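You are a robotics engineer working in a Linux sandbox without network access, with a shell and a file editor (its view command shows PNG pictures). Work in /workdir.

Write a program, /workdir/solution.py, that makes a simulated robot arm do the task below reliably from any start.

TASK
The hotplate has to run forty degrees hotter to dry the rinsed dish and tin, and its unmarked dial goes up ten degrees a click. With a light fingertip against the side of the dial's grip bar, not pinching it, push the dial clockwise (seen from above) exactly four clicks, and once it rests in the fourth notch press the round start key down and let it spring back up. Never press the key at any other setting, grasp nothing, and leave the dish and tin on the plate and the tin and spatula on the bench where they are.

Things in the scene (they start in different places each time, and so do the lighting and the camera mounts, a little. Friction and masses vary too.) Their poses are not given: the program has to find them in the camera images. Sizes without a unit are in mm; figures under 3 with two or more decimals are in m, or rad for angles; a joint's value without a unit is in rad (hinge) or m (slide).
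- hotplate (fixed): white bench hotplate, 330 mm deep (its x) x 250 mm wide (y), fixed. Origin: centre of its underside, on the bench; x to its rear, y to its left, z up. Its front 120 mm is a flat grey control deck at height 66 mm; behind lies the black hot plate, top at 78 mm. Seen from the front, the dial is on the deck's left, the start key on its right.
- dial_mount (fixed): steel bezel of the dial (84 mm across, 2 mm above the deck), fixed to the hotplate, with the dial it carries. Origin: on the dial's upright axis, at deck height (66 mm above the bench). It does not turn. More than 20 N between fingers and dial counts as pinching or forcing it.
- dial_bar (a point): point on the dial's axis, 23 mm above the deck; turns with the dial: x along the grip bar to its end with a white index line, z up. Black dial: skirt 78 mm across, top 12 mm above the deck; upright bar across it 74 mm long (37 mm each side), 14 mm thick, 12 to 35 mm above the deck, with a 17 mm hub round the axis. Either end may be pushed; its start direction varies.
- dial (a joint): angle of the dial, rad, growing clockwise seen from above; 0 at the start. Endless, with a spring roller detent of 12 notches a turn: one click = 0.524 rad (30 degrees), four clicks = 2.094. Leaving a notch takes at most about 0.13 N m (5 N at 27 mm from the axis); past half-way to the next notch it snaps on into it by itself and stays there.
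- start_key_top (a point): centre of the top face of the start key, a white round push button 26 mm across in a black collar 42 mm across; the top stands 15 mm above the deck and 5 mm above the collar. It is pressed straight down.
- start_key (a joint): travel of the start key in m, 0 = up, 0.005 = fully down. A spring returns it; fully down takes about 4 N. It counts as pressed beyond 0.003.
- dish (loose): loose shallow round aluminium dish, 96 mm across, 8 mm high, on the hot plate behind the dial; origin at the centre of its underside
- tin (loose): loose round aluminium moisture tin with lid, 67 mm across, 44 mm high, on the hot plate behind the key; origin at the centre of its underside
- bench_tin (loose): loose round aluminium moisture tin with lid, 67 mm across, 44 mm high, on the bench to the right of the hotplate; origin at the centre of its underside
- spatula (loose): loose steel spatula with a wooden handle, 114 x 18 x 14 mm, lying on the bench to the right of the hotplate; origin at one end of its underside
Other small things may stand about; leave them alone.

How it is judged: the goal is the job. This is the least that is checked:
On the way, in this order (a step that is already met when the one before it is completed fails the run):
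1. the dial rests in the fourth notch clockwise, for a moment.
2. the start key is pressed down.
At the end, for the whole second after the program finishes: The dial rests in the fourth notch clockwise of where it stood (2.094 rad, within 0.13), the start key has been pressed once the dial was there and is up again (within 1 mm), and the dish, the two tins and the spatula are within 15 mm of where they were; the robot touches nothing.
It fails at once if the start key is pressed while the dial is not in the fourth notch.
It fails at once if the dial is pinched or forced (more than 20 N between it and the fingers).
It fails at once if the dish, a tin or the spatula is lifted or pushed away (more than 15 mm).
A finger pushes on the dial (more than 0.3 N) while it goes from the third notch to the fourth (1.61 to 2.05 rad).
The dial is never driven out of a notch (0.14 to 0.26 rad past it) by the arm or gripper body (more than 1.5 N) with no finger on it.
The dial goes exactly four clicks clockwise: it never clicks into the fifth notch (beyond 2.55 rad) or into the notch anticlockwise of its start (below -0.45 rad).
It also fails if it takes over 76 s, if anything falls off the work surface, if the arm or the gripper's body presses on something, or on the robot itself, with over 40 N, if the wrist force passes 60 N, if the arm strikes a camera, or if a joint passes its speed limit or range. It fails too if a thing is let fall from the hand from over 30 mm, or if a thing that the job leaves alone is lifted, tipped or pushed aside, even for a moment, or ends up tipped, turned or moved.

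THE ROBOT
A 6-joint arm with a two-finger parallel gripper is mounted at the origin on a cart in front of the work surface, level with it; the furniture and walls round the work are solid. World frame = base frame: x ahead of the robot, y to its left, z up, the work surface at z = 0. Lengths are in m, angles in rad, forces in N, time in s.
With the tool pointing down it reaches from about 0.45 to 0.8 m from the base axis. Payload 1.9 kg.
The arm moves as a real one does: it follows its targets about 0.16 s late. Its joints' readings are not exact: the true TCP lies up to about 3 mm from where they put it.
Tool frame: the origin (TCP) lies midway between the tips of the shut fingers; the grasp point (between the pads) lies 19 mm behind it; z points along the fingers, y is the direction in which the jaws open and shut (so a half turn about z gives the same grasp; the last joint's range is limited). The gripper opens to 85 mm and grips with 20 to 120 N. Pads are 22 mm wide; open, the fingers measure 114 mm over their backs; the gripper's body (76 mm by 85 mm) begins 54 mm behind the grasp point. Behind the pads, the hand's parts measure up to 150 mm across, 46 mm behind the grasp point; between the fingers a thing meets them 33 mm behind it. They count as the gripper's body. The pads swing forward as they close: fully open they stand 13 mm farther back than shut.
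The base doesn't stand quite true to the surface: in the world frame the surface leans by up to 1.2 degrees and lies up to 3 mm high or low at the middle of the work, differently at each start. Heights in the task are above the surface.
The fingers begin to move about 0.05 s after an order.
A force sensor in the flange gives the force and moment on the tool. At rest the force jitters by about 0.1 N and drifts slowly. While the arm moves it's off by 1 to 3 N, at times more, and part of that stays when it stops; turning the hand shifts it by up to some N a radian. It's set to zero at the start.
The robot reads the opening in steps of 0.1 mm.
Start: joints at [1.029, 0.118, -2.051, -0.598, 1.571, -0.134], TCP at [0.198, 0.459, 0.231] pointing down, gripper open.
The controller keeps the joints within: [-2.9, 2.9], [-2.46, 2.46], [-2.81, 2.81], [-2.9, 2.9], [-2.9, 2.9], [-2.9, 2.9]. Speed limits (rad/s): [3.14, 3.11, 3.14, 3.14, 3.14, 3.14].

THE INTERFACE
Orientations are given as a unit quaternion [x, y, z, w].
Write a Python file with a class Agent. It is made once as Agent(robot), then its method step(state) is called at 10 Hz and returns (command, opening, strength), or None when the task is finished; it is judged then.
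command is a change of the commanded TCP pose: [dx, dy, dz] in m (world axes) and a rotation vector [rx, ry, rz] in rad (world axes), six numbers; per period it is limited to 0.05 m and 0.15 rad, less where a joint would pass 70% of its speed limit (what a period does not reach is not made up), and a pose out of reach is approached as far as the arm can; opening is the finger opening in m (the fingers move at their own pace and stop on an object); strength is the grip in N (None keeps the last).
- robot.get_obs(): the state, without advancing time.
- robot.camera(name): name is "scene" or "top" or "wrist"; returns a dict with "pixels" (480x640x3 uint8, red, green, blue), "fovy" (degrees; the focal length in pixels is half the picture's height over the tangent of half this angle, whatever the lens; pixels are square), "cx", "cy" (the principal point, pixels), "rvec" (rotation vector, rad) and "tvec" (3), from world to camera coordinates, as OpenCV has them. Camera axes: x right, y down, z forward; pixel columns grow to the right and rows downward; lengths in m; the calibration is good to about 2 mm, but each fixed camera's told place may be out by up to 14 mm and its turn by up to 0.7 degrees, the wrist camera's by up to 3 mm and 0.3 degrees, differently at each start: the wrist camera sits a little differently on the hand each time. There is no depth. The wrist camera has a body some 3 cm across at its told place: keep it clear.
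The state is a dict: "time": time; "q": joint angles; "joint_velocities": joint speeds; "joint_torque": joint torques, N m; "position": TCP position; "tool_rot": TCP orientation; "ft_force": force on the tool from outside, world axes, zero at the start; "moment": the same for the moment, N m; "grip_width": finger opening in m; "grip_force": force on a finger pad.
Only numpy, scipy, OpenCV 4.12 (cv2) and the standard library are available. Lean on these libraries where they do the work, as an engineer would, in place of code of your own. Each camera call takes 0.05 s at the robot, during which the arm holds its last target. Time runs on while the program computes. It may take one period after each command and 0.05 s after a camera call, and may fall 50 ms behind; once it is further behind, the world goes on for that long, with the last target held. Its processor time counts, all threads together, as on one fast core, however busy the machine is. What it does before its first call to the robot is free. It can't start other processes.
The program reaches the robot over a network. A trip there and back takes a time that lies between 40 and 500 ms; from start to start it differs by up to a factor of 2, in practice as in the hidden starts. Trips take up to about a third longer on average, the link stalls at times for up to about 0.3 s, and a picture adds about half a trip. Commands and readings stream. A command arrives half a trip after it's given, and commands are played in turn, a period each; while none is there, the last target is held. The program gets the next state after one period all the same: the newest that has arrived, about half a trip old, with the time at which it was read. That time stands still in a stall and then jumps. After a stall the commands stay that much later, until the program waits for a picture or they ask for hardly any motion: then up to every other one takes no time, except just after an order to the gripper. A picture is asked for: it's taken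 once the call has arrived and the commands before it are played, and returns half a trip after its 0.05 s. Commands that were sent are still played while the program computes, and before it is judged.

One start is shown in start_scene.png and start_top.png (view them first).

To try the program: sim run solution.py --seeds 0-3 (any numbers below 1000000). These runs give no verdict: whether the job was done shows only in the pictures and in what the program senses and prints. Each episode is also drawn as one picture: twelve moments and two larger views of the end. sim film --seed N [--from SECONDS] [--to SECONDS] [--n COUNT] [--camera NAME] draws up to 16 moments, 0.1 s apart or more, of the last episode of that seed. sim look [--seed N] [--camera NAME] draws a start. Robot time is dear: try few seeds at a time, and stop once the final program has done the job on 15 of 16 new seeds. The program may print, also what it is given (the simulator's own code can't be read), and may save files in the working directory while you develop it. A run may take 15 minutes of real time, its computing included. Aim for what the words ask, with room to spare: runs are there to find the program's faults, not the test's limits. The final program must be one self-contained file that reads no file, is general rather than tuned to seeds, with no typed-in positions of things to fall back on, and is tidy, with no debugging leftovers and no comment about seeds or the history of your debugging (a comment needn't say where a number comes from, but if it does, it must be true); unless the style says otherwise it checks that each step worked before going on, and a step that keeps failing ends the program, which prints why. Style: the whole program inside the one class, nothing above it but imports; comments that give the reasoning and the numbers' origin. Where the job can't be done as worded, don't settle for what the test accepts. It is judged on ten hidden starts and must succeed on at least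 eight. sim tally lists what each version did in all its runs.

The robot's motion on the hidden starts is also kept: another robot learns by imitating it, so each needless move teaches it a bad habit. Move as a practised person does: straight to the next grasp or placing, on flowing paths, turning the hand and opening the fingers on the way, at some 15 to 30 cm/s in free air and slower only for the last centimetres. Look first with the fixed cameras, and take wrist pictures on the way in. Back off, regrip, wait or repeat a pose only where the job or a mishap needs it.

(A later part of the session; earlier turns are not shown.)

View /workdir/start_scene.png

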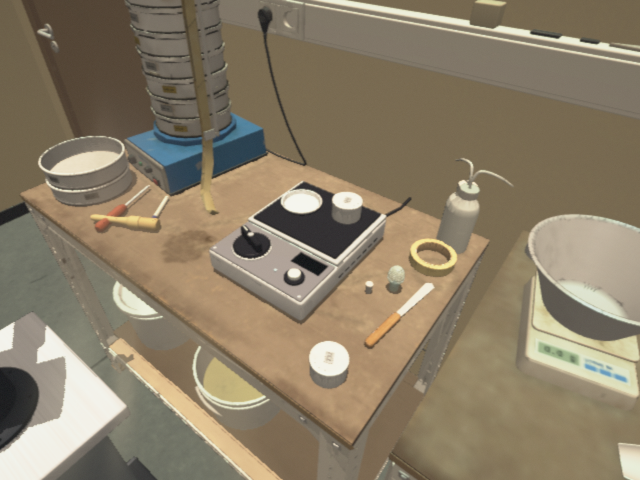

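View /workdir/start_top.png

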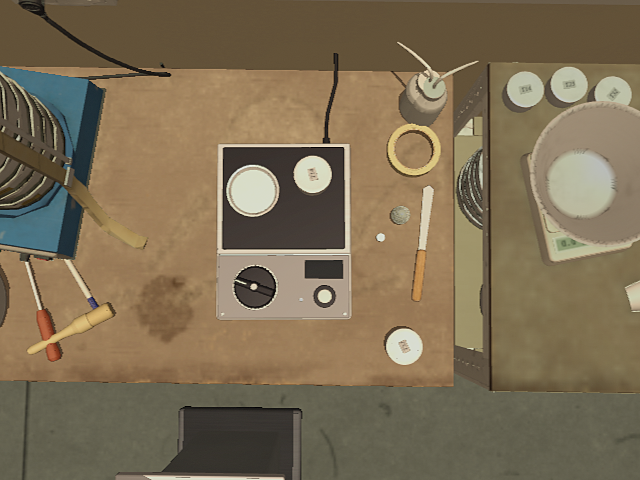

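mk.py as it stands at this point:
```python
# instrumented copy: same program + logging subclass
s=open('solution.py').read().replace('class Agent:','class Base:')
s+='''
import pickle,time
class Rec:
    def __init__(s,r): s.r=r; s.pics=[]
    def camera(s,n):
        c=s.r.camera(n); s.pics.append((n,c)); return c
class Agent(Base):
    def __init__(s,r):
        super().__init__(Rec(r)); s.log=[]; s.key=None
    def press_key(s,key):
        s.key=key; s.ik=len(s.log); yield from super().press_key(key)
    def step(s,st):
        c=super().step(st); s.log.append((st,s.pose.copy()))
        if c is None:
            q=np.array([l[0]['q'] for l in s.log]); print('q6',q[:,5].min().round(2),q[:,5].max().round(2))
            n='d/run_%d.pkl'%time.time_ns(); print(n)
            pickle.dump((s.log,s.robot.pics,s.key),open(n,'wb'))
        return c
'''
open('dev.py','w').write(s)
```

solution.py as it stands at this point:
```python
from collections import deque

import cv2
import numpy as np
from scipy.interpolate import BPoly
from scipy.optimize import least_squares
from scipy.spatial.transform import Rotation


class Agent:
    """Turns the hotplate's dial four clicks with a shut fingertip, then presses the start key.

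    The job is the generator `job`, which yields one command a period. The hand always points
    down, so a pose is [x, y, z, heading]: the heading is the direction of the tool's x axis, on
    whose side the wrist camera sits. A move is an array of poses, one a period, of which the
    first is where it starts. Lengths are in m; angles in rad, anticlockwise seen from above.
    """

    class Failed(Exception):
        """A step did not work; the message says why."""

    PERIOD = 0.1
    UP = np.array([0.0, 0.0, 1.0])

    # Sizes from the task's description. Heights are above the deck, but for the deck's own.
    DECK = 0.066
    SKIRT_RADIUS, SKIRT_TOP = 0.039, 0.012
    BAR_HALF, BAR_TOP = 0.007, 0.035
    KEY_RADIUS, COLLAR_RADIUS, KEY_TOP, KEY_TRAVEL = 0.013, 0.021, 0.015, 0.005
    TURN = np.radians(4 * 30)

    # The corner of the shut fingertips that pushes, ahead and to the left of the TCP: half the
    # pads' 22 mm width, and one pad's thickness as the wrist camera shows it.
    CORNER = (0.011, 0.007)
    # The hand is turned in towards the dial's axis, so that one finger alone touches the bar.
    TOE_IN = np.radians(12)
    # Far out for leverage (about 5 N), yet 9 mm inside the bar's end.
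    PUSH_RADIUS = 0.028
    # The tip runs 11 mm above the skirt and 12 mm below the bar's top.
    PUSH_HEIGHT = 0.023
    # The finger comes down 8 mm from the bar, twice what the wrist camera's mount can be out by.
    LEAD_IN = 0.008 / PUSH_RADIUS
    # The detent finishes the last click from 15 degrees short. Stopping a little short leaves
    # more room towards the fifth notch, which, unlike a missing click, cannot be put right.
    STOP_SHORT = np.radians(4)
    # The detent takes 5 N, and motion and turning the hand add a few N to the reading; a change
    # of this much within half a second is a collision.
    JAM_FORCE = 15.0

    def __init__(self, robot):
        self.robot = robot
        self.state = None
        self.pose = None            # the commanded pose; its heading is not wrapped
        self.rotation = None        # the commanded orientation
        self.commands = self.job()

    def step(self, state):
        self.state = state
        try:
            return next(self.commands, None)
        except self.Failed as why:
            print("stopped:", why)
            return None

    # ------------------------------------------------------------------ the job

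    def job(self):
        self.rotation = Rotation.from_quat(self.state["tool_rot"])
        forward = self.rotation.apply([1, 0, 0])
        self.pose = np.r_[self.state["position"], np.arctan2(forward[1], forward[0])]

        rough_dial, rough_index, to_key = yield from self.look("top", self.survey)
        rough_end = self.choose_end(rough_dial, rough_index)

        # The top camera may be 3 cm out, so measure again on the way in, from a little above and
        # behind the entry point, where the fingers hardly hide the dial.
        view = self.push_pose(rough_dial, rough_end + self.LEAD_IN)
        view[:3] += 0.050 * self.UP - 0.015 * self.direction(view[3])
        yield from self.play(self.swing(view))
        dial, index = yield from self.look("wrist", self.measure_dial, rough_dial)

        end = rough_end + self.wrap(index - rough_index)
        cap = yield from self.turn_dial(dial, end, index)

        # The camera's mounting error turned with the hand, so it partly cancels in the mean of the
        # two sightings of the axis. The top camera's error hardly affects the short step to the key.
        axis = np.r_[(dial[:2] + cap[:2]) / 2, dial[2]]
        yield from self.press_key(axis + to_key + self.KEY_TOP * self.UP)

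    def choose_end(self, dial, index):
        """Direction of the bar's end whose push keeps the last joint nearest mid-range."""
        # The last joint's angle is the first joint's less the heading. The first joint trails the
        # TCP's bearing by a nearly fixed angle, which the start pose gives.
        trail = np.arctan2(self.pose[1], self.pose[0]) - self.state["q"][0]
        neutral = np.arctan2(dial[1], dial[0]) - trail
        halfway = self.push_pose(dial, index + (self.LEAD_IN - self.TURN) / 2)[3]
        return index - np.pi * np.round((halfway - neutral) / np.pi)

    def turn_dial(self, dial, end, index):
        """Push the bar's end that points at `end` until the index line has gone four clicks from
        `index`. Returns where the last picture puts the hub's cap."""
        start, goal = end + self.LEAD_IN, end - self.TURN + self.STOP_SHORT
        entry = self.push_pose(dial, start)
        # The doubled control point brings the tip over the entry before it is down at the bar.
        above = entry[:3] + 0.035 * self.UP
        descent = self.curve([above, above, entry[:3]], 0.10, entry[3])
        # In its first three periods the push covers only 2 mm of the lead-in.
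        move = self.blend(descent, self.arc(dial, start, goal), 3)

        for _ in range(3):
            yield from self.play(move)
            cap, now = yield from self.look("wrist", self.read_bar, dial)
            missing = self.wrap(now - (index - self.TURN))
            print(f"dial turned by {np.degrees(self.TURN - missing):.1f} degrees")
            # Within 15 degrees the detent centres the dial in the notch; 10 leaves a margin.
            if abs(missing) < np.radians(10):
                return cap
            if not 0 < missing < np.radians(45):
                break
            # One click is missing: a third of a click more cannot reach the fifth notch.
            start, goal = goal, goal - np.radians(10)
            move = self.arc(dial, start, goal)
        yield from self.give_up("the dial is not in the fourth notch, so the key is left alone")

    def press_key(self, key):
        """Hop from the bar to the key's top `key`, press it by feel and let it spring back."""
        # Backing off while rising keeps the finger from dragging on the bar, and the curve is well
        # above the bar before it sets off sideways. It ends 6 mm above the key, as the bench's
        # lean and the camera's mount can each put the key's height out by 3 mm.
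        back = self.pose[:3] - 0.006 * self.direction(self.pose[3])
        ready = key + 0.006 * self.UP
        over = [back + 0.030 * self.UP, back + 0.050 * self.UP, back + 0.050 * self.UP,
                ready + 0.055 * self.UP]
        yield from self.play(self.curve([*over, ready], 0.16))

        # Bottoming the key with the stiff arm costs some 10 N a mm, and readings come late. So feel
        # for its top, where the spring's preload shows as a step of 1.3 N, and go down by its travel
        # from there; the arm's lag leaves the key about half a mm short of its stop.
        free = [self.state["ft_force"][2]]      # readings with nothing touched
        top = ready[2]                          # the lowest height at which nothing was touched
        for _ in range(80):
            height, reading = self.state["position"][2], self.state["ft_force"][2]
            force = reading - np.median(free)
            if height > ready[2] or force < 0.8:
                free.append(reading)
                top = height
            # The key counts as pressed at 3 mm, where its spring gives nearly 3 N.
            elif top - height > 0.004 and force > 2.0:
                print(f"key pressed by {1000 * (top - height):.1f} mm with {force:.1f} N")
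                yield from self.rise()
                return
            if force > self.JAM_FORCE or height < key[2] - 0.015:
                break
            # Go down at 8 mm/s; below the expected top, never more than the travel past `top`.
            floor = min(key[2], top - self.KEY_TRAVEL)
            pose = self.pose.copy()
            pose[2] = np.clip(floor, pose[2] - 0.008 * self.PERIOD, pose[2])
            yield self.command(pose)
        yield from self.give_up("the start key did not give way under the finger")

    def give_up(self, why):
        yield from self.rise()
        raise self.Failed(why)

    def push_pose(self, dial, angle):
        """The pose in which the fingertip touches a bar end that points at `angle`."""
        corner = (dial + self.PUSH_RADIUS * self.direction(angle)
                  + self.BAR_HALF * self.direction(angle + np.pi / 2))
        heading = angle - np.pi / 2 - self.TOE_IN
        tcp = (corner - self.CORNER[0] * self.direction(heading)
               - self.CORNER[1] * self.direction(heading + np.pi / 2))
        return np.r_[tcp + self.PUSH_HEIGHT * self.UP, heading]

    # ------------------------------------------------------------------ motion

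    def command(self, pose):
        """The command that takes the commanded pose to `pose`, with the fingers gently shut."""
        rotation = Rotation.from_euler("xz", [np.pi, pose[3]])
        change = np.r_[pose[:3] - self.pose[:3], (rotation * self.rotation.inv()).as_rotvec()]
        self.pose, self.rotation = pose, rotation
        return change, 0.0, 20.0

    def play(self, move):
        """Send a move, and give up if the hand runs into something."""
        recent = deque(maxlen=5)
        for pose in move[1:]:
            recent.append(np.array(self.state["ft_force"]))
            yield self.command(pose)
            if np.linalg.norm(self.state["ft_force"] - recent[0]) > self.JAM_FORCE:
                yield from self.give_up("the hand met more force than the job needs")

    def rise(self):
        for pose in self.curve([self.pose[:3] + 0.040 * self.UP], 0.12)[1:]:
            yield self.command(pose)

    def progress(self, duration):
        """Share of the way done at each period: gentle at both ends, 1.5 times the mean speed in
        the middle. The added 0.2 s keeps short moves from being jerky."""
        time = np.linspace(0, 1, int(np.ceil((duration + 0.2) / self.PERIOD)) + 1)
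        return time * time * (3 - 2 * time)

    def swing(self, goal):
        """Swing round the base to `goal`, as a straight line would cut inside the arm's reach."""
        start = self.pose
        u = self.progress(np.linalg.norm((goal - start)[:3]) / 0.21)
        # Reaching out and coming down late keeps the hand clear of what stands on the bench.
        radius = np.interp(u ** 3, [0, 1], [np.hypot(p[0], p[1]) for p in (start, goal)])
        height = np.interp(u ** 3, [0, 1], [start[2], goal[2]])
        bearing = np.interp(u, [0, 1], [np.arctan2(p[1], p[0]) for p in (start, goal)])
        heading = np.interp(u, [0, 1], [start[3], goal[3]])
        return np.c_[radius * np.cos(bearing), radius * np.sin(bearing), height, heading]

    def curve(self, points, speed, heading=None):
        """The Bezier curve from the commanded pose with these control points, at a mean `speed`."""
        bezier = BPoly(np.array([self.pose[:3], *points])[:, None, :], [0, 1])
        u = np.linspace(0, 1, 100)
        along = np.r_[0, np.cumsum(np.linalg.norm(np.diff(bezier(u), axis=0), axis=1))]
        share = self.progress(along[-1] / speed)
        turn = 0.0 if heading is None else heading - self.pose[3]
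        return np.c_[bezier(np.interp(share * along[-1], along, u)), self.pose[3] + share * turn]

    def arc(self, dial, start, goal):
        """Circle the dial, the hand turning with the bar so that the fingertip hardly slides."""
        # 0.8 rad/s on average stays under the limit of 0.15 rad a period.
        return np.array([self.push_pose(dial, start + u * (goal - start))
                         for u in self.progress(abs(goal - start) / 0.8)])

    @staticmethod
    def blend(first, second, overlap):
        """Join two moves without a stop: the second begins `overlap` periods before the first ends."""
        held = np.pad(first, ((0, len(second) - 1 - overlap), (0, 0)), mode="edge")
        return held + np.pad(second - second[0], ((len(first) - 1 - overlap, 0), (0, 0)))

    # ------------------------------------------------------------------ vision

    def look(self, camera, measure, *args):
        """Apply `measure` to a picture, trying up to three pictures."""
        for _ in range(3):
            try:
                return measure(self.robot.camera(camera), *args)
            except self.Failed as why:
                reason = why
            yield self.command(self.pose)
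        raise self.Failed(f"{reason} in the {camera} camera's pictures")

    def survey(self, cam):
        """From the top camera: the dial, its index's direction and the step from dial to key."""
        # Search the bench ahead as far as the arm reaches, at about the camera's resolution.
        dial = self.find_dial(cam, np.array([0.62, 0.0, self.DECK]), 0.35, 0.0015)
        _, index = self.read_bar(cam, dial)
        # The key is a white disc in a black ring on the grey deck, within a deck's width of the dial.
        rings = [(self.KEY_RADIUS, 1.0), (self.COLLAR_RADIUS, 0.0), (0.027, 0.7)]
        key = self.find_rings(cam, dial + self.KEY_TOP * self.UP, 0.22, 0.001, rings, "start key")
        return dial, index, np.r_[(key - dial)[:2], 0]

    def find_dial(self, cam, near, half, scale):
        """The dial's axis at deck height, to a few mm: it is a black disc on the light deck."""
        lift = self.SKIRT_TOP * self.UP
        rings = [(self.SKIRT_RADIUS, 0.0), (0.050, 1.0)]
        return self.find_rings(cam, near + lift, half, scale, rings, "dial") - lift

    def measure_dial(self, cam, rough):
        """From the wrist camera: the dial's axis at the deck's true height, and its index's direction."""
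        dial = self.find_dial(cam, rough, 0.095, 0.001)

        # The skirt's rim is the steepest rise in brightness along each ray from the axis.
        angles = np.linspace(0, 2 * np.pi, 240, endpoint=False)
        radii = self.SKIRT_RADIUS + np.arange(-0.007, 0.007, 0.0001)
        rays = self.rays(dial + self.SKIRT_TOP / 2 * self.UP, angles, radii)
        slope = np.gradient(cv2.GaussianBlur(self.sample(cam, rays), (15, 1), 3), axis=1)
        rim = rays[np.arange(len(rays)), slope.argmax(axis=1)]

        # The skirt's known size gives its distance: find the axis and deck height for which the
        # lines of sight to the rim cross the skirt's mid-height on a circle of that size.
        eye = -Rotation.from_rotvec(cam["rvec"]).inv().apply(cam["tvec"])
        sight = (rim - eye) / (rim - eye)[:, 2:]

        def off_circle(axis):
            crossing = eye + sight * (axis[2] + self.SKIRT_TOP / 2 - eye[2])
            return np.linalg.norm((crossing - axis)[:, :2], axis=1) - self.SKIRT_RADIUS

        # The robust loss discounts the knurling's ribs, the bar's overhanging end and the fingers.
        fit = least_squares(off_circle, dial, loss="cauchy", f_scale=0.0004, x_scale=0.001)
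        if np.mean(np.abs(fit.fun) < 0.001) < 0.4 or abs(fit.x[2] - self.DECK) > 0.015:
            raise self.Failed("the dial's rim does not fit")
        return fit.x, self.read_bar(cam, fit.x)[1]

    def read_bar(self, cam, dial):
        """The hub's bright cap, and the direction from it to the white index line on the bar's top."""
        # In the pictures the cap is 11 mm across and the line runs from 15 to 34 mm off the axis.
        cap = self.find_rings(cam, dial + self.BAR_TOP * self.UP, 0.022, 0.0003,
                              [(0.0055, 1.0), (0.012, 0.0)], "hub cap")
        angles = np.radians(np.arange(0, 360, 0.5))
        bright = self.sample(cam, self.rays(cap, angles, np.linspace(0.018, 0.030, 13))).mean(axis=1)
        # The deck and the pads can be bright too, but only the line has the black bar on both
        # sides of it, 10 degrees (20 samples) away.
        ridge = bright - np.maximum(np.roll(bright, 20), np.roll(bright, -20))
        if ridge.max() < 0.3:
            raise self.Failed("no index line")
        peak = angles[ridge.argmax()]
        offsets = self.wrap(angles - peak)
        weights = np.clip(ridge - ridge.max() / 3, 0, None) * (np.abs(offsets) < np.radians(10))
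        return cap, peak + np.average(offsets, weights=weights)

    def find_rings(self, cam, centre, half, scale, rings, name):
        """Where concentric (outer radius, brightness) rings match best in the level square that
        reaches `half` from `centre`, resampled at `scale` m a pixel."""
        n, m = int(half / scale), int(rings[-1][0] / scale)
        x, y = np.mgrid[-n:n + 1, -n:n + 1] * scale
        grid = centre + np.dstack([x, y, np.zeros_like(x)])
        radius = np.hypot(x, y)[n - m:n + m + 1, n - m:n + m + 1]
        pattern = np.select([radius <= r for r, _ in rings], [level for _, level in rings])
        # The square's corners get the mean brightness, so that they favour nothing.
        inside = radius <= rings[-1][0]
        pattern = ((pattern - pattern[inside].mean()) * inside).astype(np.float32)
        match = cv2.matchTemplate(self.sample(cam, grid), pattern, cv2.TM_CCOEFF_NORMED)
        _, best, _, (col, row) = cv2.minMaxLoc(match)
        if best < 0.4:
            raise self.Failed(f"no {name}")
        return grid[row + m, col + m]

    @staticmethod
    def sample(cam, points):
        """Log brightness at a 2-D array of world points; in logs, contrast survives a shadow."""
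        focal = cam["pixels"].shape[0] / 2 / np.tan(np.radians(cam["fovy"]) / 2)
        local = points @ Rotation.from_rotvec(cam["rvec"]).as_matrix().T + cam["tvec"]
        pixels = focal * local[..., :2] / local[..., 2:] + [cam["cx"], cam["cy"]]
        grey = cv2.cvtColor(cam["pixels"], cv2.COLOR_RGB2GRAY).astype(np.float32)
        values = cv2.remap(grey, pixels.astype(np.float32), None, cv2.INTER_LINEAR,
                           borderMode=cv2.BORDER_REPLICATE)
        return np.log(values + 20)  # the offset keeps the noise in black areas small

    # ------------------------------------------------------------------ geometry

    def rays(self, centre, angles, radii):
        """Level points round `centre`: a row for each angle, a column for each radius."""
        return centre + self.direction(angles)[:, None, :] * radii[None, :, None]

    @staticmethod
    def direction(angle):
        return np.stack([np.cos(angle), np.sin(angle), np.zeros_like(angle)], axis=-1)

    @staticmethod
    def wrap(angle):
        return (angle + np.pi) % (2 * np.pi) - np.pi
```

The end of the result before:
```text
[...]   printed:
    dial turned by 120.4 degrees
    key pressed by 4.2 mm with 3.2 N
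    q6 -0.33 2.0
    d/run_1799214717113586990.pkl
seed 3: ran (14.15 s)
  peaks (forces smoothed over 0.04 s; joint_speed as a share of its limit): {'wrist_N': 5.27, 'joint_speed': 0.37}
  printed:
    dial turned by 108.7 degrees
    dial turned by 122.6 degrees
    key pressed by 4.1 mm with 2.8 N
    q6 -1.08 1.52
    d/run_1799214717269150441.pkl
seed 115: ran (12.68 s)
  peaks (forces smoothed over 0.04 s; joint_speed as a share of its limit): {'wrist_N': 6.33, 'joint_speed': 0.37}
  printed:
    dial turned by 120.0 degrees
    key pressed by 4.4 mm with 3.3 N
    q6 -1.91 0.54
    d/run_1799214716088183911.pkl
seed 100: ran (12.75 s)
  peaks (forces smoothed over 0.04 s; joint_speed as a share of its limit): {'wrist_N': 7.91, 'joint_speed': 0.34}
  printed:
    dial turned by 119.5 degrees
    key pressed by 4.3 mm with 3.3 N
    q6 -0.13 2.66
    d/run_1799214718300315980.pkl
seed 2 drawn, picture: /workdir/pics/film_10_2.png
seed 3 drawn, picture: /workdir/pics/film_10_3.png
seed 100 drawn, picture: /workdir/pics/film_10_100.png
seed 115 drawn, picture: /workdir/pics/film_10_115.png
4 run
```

```bash
cd /workdir; cat > a.py <<'E'
import pickle,sys,cv2,numpy as np
from scipy.spatial.transform import Rotation as R
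from solution import Agent
np.set_printoptions(precision=1,suppress=True,linewidth=200)
a=Agent(None); ims=[]
for f in sys.argv[2:]:
    log,pics,key=pickle.load(open(f,'rb'))
    D=a.survey(pics[0][1])[0]; d,b=a.measure_dial(pics[1][1],D); print(f,d*1e3,(d-D)*1e3,np.degrees(b))
    for n,c in pics[1:]:
        cap,x=a.read_bar(c,d); m=R.from_rotvec(c['rvec']).as_matrix(); h=np.degrees(np.arctan2(m[0,1],m[0,0]))+90
        print(' cap',(cap-d)*1e3,round(np.degrees(a.wrap(b-x)),1),'heading',round(h,1)); ims.append(c['pixels'][100:400,180:520,::-1])
    if sys.argv[1]=='v':
      for st,p in log[30:]:
        m=R.from_quat(st['tool_rot']).as_matrix()
        print(round(st['time'],2),(p[:3]-d)*1e3,round(np.degrees(p[3]),1),(st['position']-d)*1e3,round(np.degrees(np.arctan2(m[1,0],m[0,0])),1),st['ft_force'])
while len(ims)%6: ims.append(ims[0]*0)
cv2.imwrite('d/m.png',(255*(np.vstack([np.hstack(ims[i:i+6]) for i in range(0,len(ims),6)])/255)**.65).astype('uint8'))
E
python3 a.py v d/run_1799214717269150441.pkl; python3 a.py n d/run_*; sim film --seed 3 --from 6.8 --to 9.8 --n 16 --camera wrist
```

View /workdir/d/m.png

```text
d/run_1799214717269150441.pkl [480.5 -99.7  60.8] [ 1.5  9.8 -5.2] 304.4947570134956
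 cap [-0.9 -0.3 35. ] 0.0 heading 38.2
 cap [-1.5  1.5 35. ] 108.7 heading 268.1
 cap [-1.2  1.5 35. ] 122.6 heading 259.0
3.21 [-40.5 -12.4  81.1] 38.3 [-15.4  49.9 109. ] 41.2 [-0.  -1.2 -0.2]
3.31 [-42.8 -17.1  79. ] 38.1 [-20.9  31.9 102.7] 40.4 [ 0.6 -1.2  0. ]
3.42 [-43.7 -18.7  78.2] 38.0 [-26.9  15.3  96.5] 39.6 [ 0.  -0.3 -0.1]
3.52 [-42.7 -17.3  76.8] 38.1 [-32.1   2.8  91.3] 39.0 [-0.  -0.2  0.1]
3.95 [-40.2 -13.8  72.9] 38.1 [-43.1 -18.   79.3] 38.1 [ 0.6 -0.3 -0.2]
4.06 [-36.6  -8.8  67.1] 38.3 [-43.2 -18.2  79.2] 38.1 [ 0.4 -0.3 -0.1]
4.16 [-32.9  -3.7  59.3] 38.4 [-43.1 -18.3  78.9] 38.1 [ 0.4 -0.4 -0. ]
4.25 [-30.9  -0.9  49.4] 38.5 [-42.6 -18.5  77.8] 38.1 [ 0.1 -0.6  0.1]
4.33 [-30.4  -0.2  39.5] 38.7 [-41.3 -17.2  75.5] 37.9 [-0.5 -1.7 -0.3]
4.47 [-30.3   0.1  31. ] 38.4 [-37.3 -11.4  68.7] 38.1 [ 0.3 -0.6  0.6]
4.57 [-30.3   0.7  25.2] 37.3 [-34.2  -6.4  61.8] 38.3 [ 0.1 -0.2  0.4]
4.67 [-30.3   1.7  23. ] 35.4 [-31.7  -2.8  52.8] 38.5 [ 0.2 -0.5  0.2]
4.77 [-30.2   3.1  23. ] 32.8 [-30.8  -1.2  44.1] 38.5 [-0.4 -0.4 -0.4]
4.83 [-29.9   4.7  23. ] 29.6 [-30.7  -0.5  38.8] 38.5 [ 0.   0.  -0.4]
4.96 [-29.6   6.7  23. ] 25.9 [-30.7   0.5  29.4] 37.7 [ 0.1 -0.6 -0.5]
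5.06 [-29.    8.9  23. ] 21.7 [-30.6   1.4  25.4] 36.3 [ 0.7 -0.9 -0.1]
5.16 [-28.2  11.2  23. ] 17.0 [-30.4   2.5  23.8] 34.3 [ 0.5 -1.2 -0.3]
5.28 [-27.1  13.7  23. ] 11.9 [-30.    4.1  23.4] 31.0 [ 0.4 -1.1 -0.5]
5.37 [-25.6  16.2  23. ] 6.4 [-29.6   5.7  23.4] 28.0 [ 0.8 -1.1  0.2]
5.46 [-23.9  18.6  23. ] 0.7 [-29.2   7.6  23.4] 24.4 [ 0.3 -1.1  0. ]
5.56 [-21.8  21.   23. ] -5.3 [-28.9   9.7  23.2] 20.0 [-2.2 -6.1  0.8]
5.63 [-19.4  23.3  23. ] -11.4 [-28.6  11.3  23.1] 16.5 [-1.4 -5.6  2.6]
5.74 [-16.8  25.2  23. ] -17.7 [-28.2  14.2  22.7] 11.0 [-1.3 -3.6  1.4]
5.85 [-13.9  27.   23. ] -24.1 [-26.8  17.2  22.6] 5.1 [-0.9 -2.6 -0.6]
5.95 [-10.8  28.3  23. ] -30.5 [-24.5  19.7  23. ] -0.7 [ 0.4 -1.7 -0.2]
6.07 [-7.6 29.4 23. ] -36.9 [-21.9  22.5  23.1] -7.6 [-0.2 -2.5 -0.1]
6.17 [-4.3 30.  23. ] -43.2 [-19.8  24.6  22.9] -13.8 [-4.6 -3.2  3.8]
6.26 [-1.1 30.3 23. ] -49.4 [-17.2  26.4  23. ] -19.6 [-3.1 -0.2  2.3]
6.36 [ 2.1 30.2 23. ] -55.3 [-14.1  28.   23. ] -25.9 [-0.8 -0.8 -0.2]
6.42 [ 5.1 29.9 23. ] -61.1 [-12.   28.9  23. ] -30.2 [-0.1 -2.3 -0.9]
6.58 [ 7.9 29.3 23. ] -66.5 [-7.2 30.4 23. ] -39.7 [-2.7 -1.8  0.6]
6.64 [10.5 28.4 23. ] -71.6 [-5.3 30.9 22.8] -43.8 [-4.8 -0.2  4.2]
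6.74 [12.8 27.5 23. ] -76.3 [-2.  31.2 22.9] -49.9 [-2.6 -1.   1.7]
6.88 [14.8 26.5 23. ] -80.5 [ 2.3 30.9 23. ] -57.8 [-1.3 -2.2 -0.7]
6.97 [16.5 25.4 23. ] -84.3 [ 5.2 30.5 22.9] -63.3 [-0.9 -1.8 -0.4]
7.08 [17.9 24.5 23. ] -87.5 [ 7.9 29.8 22.9] -68.6 [-1.1 -2.6 -0.1]
7.15 [18.9 23.7 23. ] -90.0 [ 9.5 29.4 22.7] -72.3 [-3.5  1.7  2.4]
7.27 [19.7 23.  23. ] -91.9 [12.1 28.6 22.8] -77.5 [-4.5 -0.8  1.2]
7.32 [20.2 22.6 23. ] -93.1 [13.  28.4 22.7] -79.5 [-4.4 -1.   0.8]
7.47 [20.3 22.5 23. ] -93.5 [15.6 27.6 22.6] -84.8 [-2.7 -1.2 -0.1]
7.55 [20.7 22.1 23. ] -94.5 [16.8 27.3 22.6] -87.2 [-2.2 -1.9 -1. ]
8.03 [21.7 21.2 23. ] -97.0 [20.4 24.3 23.4] -93.2 [-1.8 -1.9  0.1]
8.12 [22.7 20.  23. ] -100.0 [20.4 23.6 23.4] -93.4 [-1.6 -2.4 -0.3]
8.21 [23.6 19.  23. ] -102.5 [20.5 23.1 23.5] -93.6 [-2.1 -2.3 -0.8]
8.31 [23.9 18.6 23. ] -103.5 [20.9 22.5 23.6] -94.6 [-1.9 -1.9 -0.1]
8.43 [24.1 19.1 25.6] -103.5 [21.7 21.6 23.5] -96.7 [-1.6 -2.2 -0. ]
8.92 [24.4 20.3 32.8] -103.5 [24.  19.1 23.5] -103.3 [-3.6  1.2  0.9]
9.03 [24.6 21.6 44.1] -103.5 [24.  19.  23.4] -103.4 [-3.3  1.3  0.6]
9.12 [23.9 18.4 58. ] -103.5 [23.9 19.  23.3] -103.5 [-1.7  1.   2.3]
9.22 [20.3  4.  65.9] -103.5 [23.6 19.1 23.7] -103.5 [-0.4  0.3 -2.4]
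9.32 [ 15.8 -14.3  67.8] -103.5 [22.7 19.4 27. ] -103.6 [-2.  -0.6 -3.3]
9.41 [ 11.  -33.8  67.2] -103.5 [23.1 19.2 35.3] -103.7 [-2.  -1.9 -1. ]
9.5 [  6.1 -53.5  64.8] -103.5 [23.9 18.5 46.5] -103.7 [-0.8 -2.3  0.3]
9.6 [  1.4 -72.6  60.9] -103.5 [23.1 12.6 57.9] -103.6 [-1.6 -1.4  0.5]
9.7 [ -3.  -90.3  55.5] -103.5 [20.2 -0.6 64.9] -103.5 [-1.6 -1.8  0.2]
9.8 [  -6.7 -105.5   48.4] -103.5 [ 15.7 -17.8  67.1] -103.6 [-1.9 -1.2  0.4]
9.93 [  -9.5 -116.9   39.8] -103.5 [  9.6 -41.3  67.2] -103.6 [-0.6 -2.   0.8]
10.0 [ -11.1 -123.2   30.7] -103.5 [  5.5 -55.4  65.6] -103.6 [-1.7 -1.9 -1.1]
10.09 [ -11.6 -125.1   23.6] -103.5 [  1.4 -72.5  62.2] -103.6 [-1.3 -1.5 -0.3]
10.22 [ -11.6 -125.2   21. ] -103.5 [ -3.8 -93.5  55.1] -103.7 [-1.6 -2.3 -0.2]
10.32 [ -11.6 -125.2   20.2] -103.5 [  -6.9 -107.3   47.6] -103.6 [-2.  -3.3  0.1]
10.43 [ -11.6 -125.2   19.4] -103.5 [  -9.4 -117.6   37.6] -103.6 [-2.7 -2.9 -0.7]
10.49 [ -11.6 -125.2   18.6] -103.5 [ -10.1 -121.4   32. ] -103.6 [-2.7 -2.3  0.3]
10.6 [ -11.6 -125.2   17.8] -103.5 [ -10.2 -124.5   25.9] -103.6 [-1.7 -2.2 -0.4]
10.71 [ -11.6 -125.2   17. ] -103.5 [ -10.3 -125.3   23.1] -103.5 [-1.3 -2.1 -0.2]
10.82 [ -11.6 -125.2   16.2] -103.5 [ -10.7 -125.3   21.6] -103.5 [-1.5 -1.9  0.2]
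10.91 [ -11.6 -125.2   15.4] -103.5 [ -10.9 -125.3   20.6] -103.5 [-1.5 -2.1  0.3]
10.99 [ -11.6 -125.2   14.7] -103.5 [ -11.1 -125.3   19.7] -103.5 [-1.4 -2.1 -0. ]
11.08 [ -11.6 -125.2   13.9] -103.5 [ -11.3 -125.2   18.7] -103.5 [-1.3 -1.8 -0.4]
11.22 [ -11.6 -125.2   13.1] -103.5 [ -11.4 -125.1   17.4] -103.5 [-1.7 -2.   0.2]
11.32 [ -11.6 -125.2   12.3] -103.5 [ -11.4 -125.1   16.6] -103.5 [-2.  -2.2 -0.4]
11.42 [ -11.6 -125.2   11.5] -103.5 [ -11.5 -125.1   15.9] -103.5 [-1.6 -2.2 -0.1]
11.53 [ -11.6 -125.2   10.9] -103.5 [ -11.4 -125.1   15.1] -103.5 [-1.9 -1.9  0.9]
11.57 [ -11.6 -125.2   10.9] -103.5 [ -11.4 -125.1   14.8] -103.5 [-3.  -1.8  1.2]
11.7 [ -11.6 -125.2   10.9] -103.5 [ -11.4 -125.1   13.8] -103.5 [-2.5 -1.8  1.7]
11.82 [ -11.6 -125.2   10.9] -103.5 [ -11.4 -125.1   12.8] -103.5 [-2.4 -1.4  2. ]
11.92 [ -11.6 -125.2   10.9] -103.5 [ -11.4 -125.1   12.1] -103.5 [-2.3 -1.8  2.5]
12.02 [ -11.6 -125.2   13.8] -103.5 [ -11.3 -125.1   11.8] -103.5 [-2.4 -1.8  2.8]
12.12 [ -11.6 -125.2   21.2] -103.5 [ -11.4 -125.1   11.6] -103.5 [-2.3 -1.7  2.9]
12.22 [ -11.6 -125.2   30.9] -103.5 [ -11.4 -125.1   11.6] -103.5 [-2.3 -1.8  2.9]
12.32 [ -11.6 -125.2   40.5] -103.5 [ -11.4 -125.1   11.5] -103.5 [-2.  -2.   2.7]
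12.43 [ -11.6 -125.2   47.9] -103.5 [ -11.4 -125.1   11.8] -103.5 [-1.1 -2.9  2.4]
12.53 [ -11.6 -125.2   50.9] -103.5 [ -12.8 -124.2   14.7] -103.5 [-0.8 -2.9  0.6]
12.61 [ -11.6 -125.2   50.9] -103.5 [ -13.9 -123.5   20.2] -103.5 [-1.7 -2.1 -1.6]
d/run_1799214716088183911.pkl [532.9 -79.2  59. ] [ 8.9  0.3 -7. ] 354.4763466227963
 cap [ 0.3  0.  35. ] 0.0 heading 88.8
 cap [-0.3 -0.9 35. ] 120.0 heading -42.2
d/run_1799214717113586990.pkl [511.6 -68.4  64.5] [-12.4  -6.9  -1.5] 270.11116302279646
 cap [-0.3 -0.6 35. ] 0.0 heading 6.2
 cap [ 3.6  4.5 35. ] 120.4 heading 233.6
d/run_1799214717269150441.pkl [480.5 -99.7  60.8] [ 1.5  9.8 -5.2] 304.4947570134956
 cap [-0.9 -0.3 35. ] 0.0 heading 38.2
 cap [-1.5  1.5 35. ] 108.7 heading 268.1
 cap [-1.2  1.5 35. ] 122.6 heading 259.0
d/run_1799214718300315980.pkl [567.  -36.2  62.8] [ 5.5 19.3 -3.2] 54.74930418160608
 cap [ 0.3  0.3 35. ] 0.0 heading -28.8
 cap [ 5.1  1.2 35. ] 119.5 heading 198.5
picture: /workdir/pics/part_0_3.png
```

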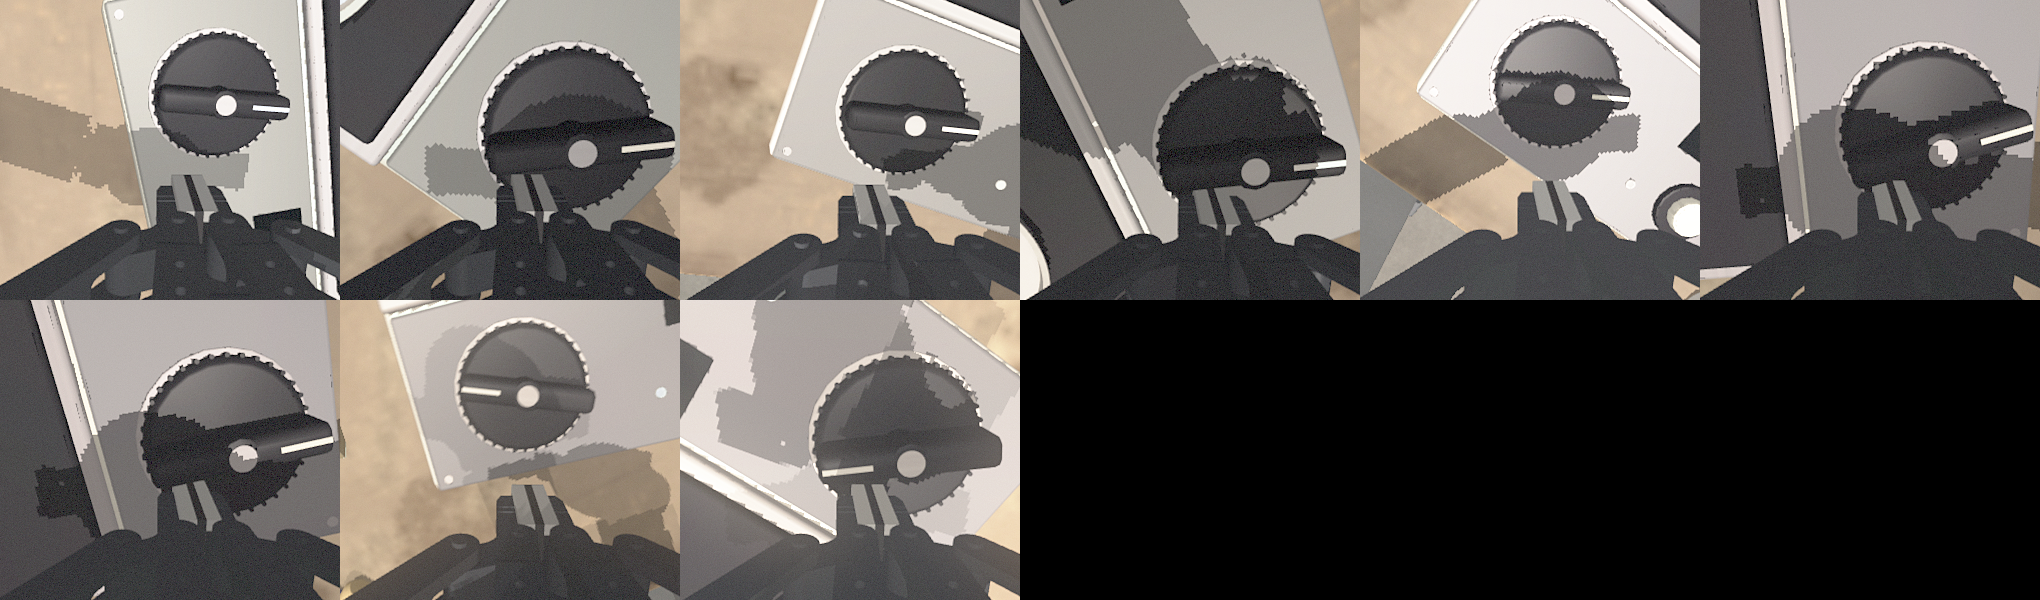

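```bash
cd /workdir; python3 - <<'E'
s=open('solution.py').read()
s=s.replace("STOP_SHORT = np.radians(4)","STOP_SHORT = np.radians(2)")
s=s.replace('''            yield from self.play(move)
            cap, now''','''            # Two periods' rest let the lagging arm arrive and the dial drop into its notch.
            yield from self.play(np.pad(move, ((0, 2), (0, 0)), mode="edge"))
            cap, now''')
a=s.index("        # Bottoming the key"); b=s.index("            pose = self.pose.copy()")
s=s[:a]+'''        # Bottoming the key with the stiff arm costs some 10 N a mm, and readings come late. So feel
        # for its top, where the spring's preload shows as a step of 1.3 N, and go down by its travel
        # from there.
        free = [self.state["ft_force"][2]]      # readings with nothing touched
        top, touching = ready[2], False         # until the touch, `top` follows the fingertip
        for _ in range(80):
            height, reading = self.state["position"][2], self.state["ft_force"][2]
            force = reading - np.median(free)
            if height > ready[2] or force < 0.8:
                free.append(reading)
                top, touching = height, False
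            elif not touching:
                top, touching = (top + height) / 2, True        # it lies between the two readings
            # The key counts as pressed at 3 mm, where its spring gives nearly 3 N.
            elif top - height > 0.0038 and force > 2.0:
                print(f"key pressed by {1000 * (top - height):.1f} mm with {force:.1f} N")
                yield from self.rise()
                return
            if force > 2 * self.JAM_FORCE or height < key[2] - 0.015:
                break
            # Go down at 8 mm/s, and below the expected top never by more than the travel past
            # `top`. The arm stays some 0.5 mm above its target, so 0.3 mm more still stops short.
            floor = min(key[2], top - self.KEY_TRAVEL - 0.0003)
'''+s[b:]
s=s.replace("force > 2 * self.JAM_FORCE","force > self.JAM_FORCE")
open('solution.py','w').write(s)
E
cat > k.py <<'E'
import pickle,sys,numpy as np
np.set_printoptions(precision=1,suppress=True,linewidth=200)
for f in sys.argv[1:]:
    log,pics,key=pickle.load(open(f,'rb'))
    P=np.array([l[0]['position'] for l in log]);F=np.array([l[0]['ft_force'][2] for l in log]);T=np.array([l[0]['time'] for l in log])
    m=(np.linalg.norm((P-key)[:,:2],axis=1)<.01)&(P[:,2]-key[2]<.007); i=np.where(m)[0]; i=i[i<=i[P[i,2].argmin()]]
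    base=np.median(F[i[:3]]); print(f[-10:],' '.join('%.1f:%.1f'%((P[j,2]-key[2])*1e3,F[j]-base) for j in i),'gap',np.diff(T[i]).max().round(2))
E
mkdir -p old; mv d/run_* old; python3 mk.py; sim run dev.py --seeds 3,4,5,6,141,111; python3 k.py d/run_*;  python3 a.py n d/run_*
```

View /workdir/d/m.png

```text
seed 3: ran (13.55 s)
  peaks (forces smoothed over 0.04 s; joint_speed as a share of its limit): {'wrist_N': 5.27, 'joint_speed': 0.36}
  printed:
    dial turned by 120.4 degrees
    key pressed by 4.2 mm with 3.1 N
    q6 -1.08 1.39
    d/run_1799214784169680783.pkl
seed 4: ran (12.67 s)
  peaks (forces smoothed over 0.04 s; joint_speed as a share of its limit): {'wrist_N': 4.85, 'joint_speed': 0.35}
  printed:
    dial turned by 119.3 degrees
    key pressed by 3.8 mm with 3.1 N
    q6 -0.62 1.76
    d/run_1799214785188892223.pkl
seed 5: ran (13.43 s)
  peaks (forces smoothed over 0.04 s; joint_speed as a share of its limit): {'wrist_N': 5.07, 'joint_speed': 0.35}
  printed:
    dial turned by 119.8 degrees
    key pressed by 4.1 mm with 3.2 N
    q6 -0.31 2.04
    d/run_1799214785535605002.pkl
seed 6: ran (13.68 s)
  peaks (forces smoothed over 0.04 s; joint_speed as a share of its limit): {'wrist_N': 6.15, 'joint_speed': 0.37}
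  printed:
    dial turned by 120.9 degrees
    key pressed by 4.3 mm with 3.2 N
    q6 -1.41 1.06
    d/run_1799214785661035775.pkl
seed 141: ran (13.56 s)
  peaks (forces smoothed over 0.04 s; joint_speed as a share of its limit): {'wrist_N': 5.4, 'joint_speed': 0.36}
  printed:
    dial turned by 120.3 degrees
    key pressed by 4.1 mm with 3.5 N
    q6 -1.03 1.4
    d/run_1799214793896206524.pkl
seed 111: ran (13.35 s)
  peaks (forces smoothed over 0.04 s; joint_speed as a share of its limit): {'wrist_N': 5.41, 'joint_speed': 0.35}
  printed:
    dial turned by 119.8 degrees
    key pressed by 4.4 mm with 3.5 N
    q6 -0.36 2.03
    d/run_1799214795081918703.pkl
seed 3 drawn, picture: /workdir/pics/film_16_3.png
seed 4 drawn, picture: /workdir/pics/film_16_4.png
seed 5 drawn, picture: /workdir/pics/film_16_5.png
seed 6 drawn, picture: /workdir/pics/film_16_6.png
seed 111 drawn, picture: /workdir/pics/film_16_111.png
seed 141 drawn, picture: /workdir/pics/film_16_141.png
6 run
680783.pkl 5.7:0.0 4.4:-0.1 3.7:0.7 2.7:0.1 1.7:-0.2 0.7:0.3 0.1:1.6 -0.6:1.6 -1.2:1.7 -2.4:2.9 -3.1:2.6 -3.8:3.2 -4.0:3.3 -4.1:3.4 -4.1:3.5 gap 0.15
892223.pkl 6.0:0.0 5.2:-0.4 4.2:1.4 3.3:1.6 2.5:2.0 1.6:2.7 0.9:2.9 0.4:3.2 0.2:3.2 0.2:3.2 gap 0.11
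605002.pkl 6.7:0.0 5.8:-0.3 5.0:0.4 4.0:0.2 2.7:-0.1 1.9:-0.1 1.1:1.4 0.4:1.8 -0.1:2.0 -1.1:2.8 -1.9:2.9 -2.6:3.2 -3.0:3.3 -3.1:3.5 -3.1:3.4 gap 0.13
035775.pkl 5.8:-0.3 5.0:0.0 4.4:0.0 3.1:0.1 2.3:0.1 1.7:-0.2 1.1:0.1 0.4:-0.1 -0.4:1.4 -1.1:1.4 -1.8:2.2 -2.9:2.5 -3.5:2.7 -4.3:3.3 -4.6:3.4 -4.7:3.6 -4.7:3.5 gap 0.13
206524.pkl 6.3:-0.0 5.4:0.0 4.3:0.1 3.3:-0.1 2.5:0.3 1.7:-0.1 0.9:0.1 -0.1:-0.2 -0.9:1.0 -1.5:1.2 -2.3:2.1 -3.0:2.5 -4.0:3.0 -4.6:3.5 -5.1:3.5 -5.1:3.4 -5.2:3.4 -5.2:3.5 gap 0.12
918703.pkl 6.4:-0.4 5.7:0.4 4.5:0.0 3.5:-0.0 2.5:-0.1 2.0:0.2 1.3:0.9 0.1:1.7 -0.6:2.6 -1.6:2.5 -2.0:3.1 -2.8:3.4 -2.9:3.4 -3.0:3.4 -3.0:3.7 gap 0.15
d/run_1799214784169680783.pkl [480.5 -99.7  60.8] [ 1.5  9.8 -5.2] 304.4947570134956
 cap [-0.9 -0.3 35. ] 0.0 heading 38.2
 cap [-1.5  1.5 35. ] 120.4 heading 264.8
d/run_1799214785188892223.pkl [577.6 -45.9  64.5] [11.6 -5.4 -1.5] 290.1401850133304
 cap [ 0.6  0.  35. ] 0.0 heading 24.5
 cap [-0.3  0.6 35. ] 119.3 heading 250.9
d/run_1799214785535605002.pkl [557.9 -32.4  64.5] [ 2.4 -2.4 -1.5] 274.3015980086349
 cap [ 0.  -0.6 35. ] 0.0 heading 9.1
 cap [-3.6  0.6 35. ] 119.8 heading 234.6
d/run_1799214785661035775.pkl [530.6 -78.5  69.6] [3.6 2.5 3.6] 326.9235996353205
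 cap [ 0.6 -0.3 35. ] 0.0 heading 61.0
 cap [-1.8  1.8 35. ] 120.9 heading -72.9
d/run_1799214793896206524.pkl [553.8 -10.3  70.1] [8.8 4.7 4.1] 314.5896291204381
 cap [ 0.  -0.3 35. ] 0.0 heading 48.2
 cap [-0.9  4.8 35. ] 120.3 heading -84.7
d/run_1799214795081918703.pkl [ 485.4 -109.4   66.7] [-1.1 10.6  0.7] 85.19228277576312
 cap [-0.3  0.3 35. ] 0.0 heading 0.0
 cap [ 1.2  2.4 35. ] 119.8 heading 225.5
```

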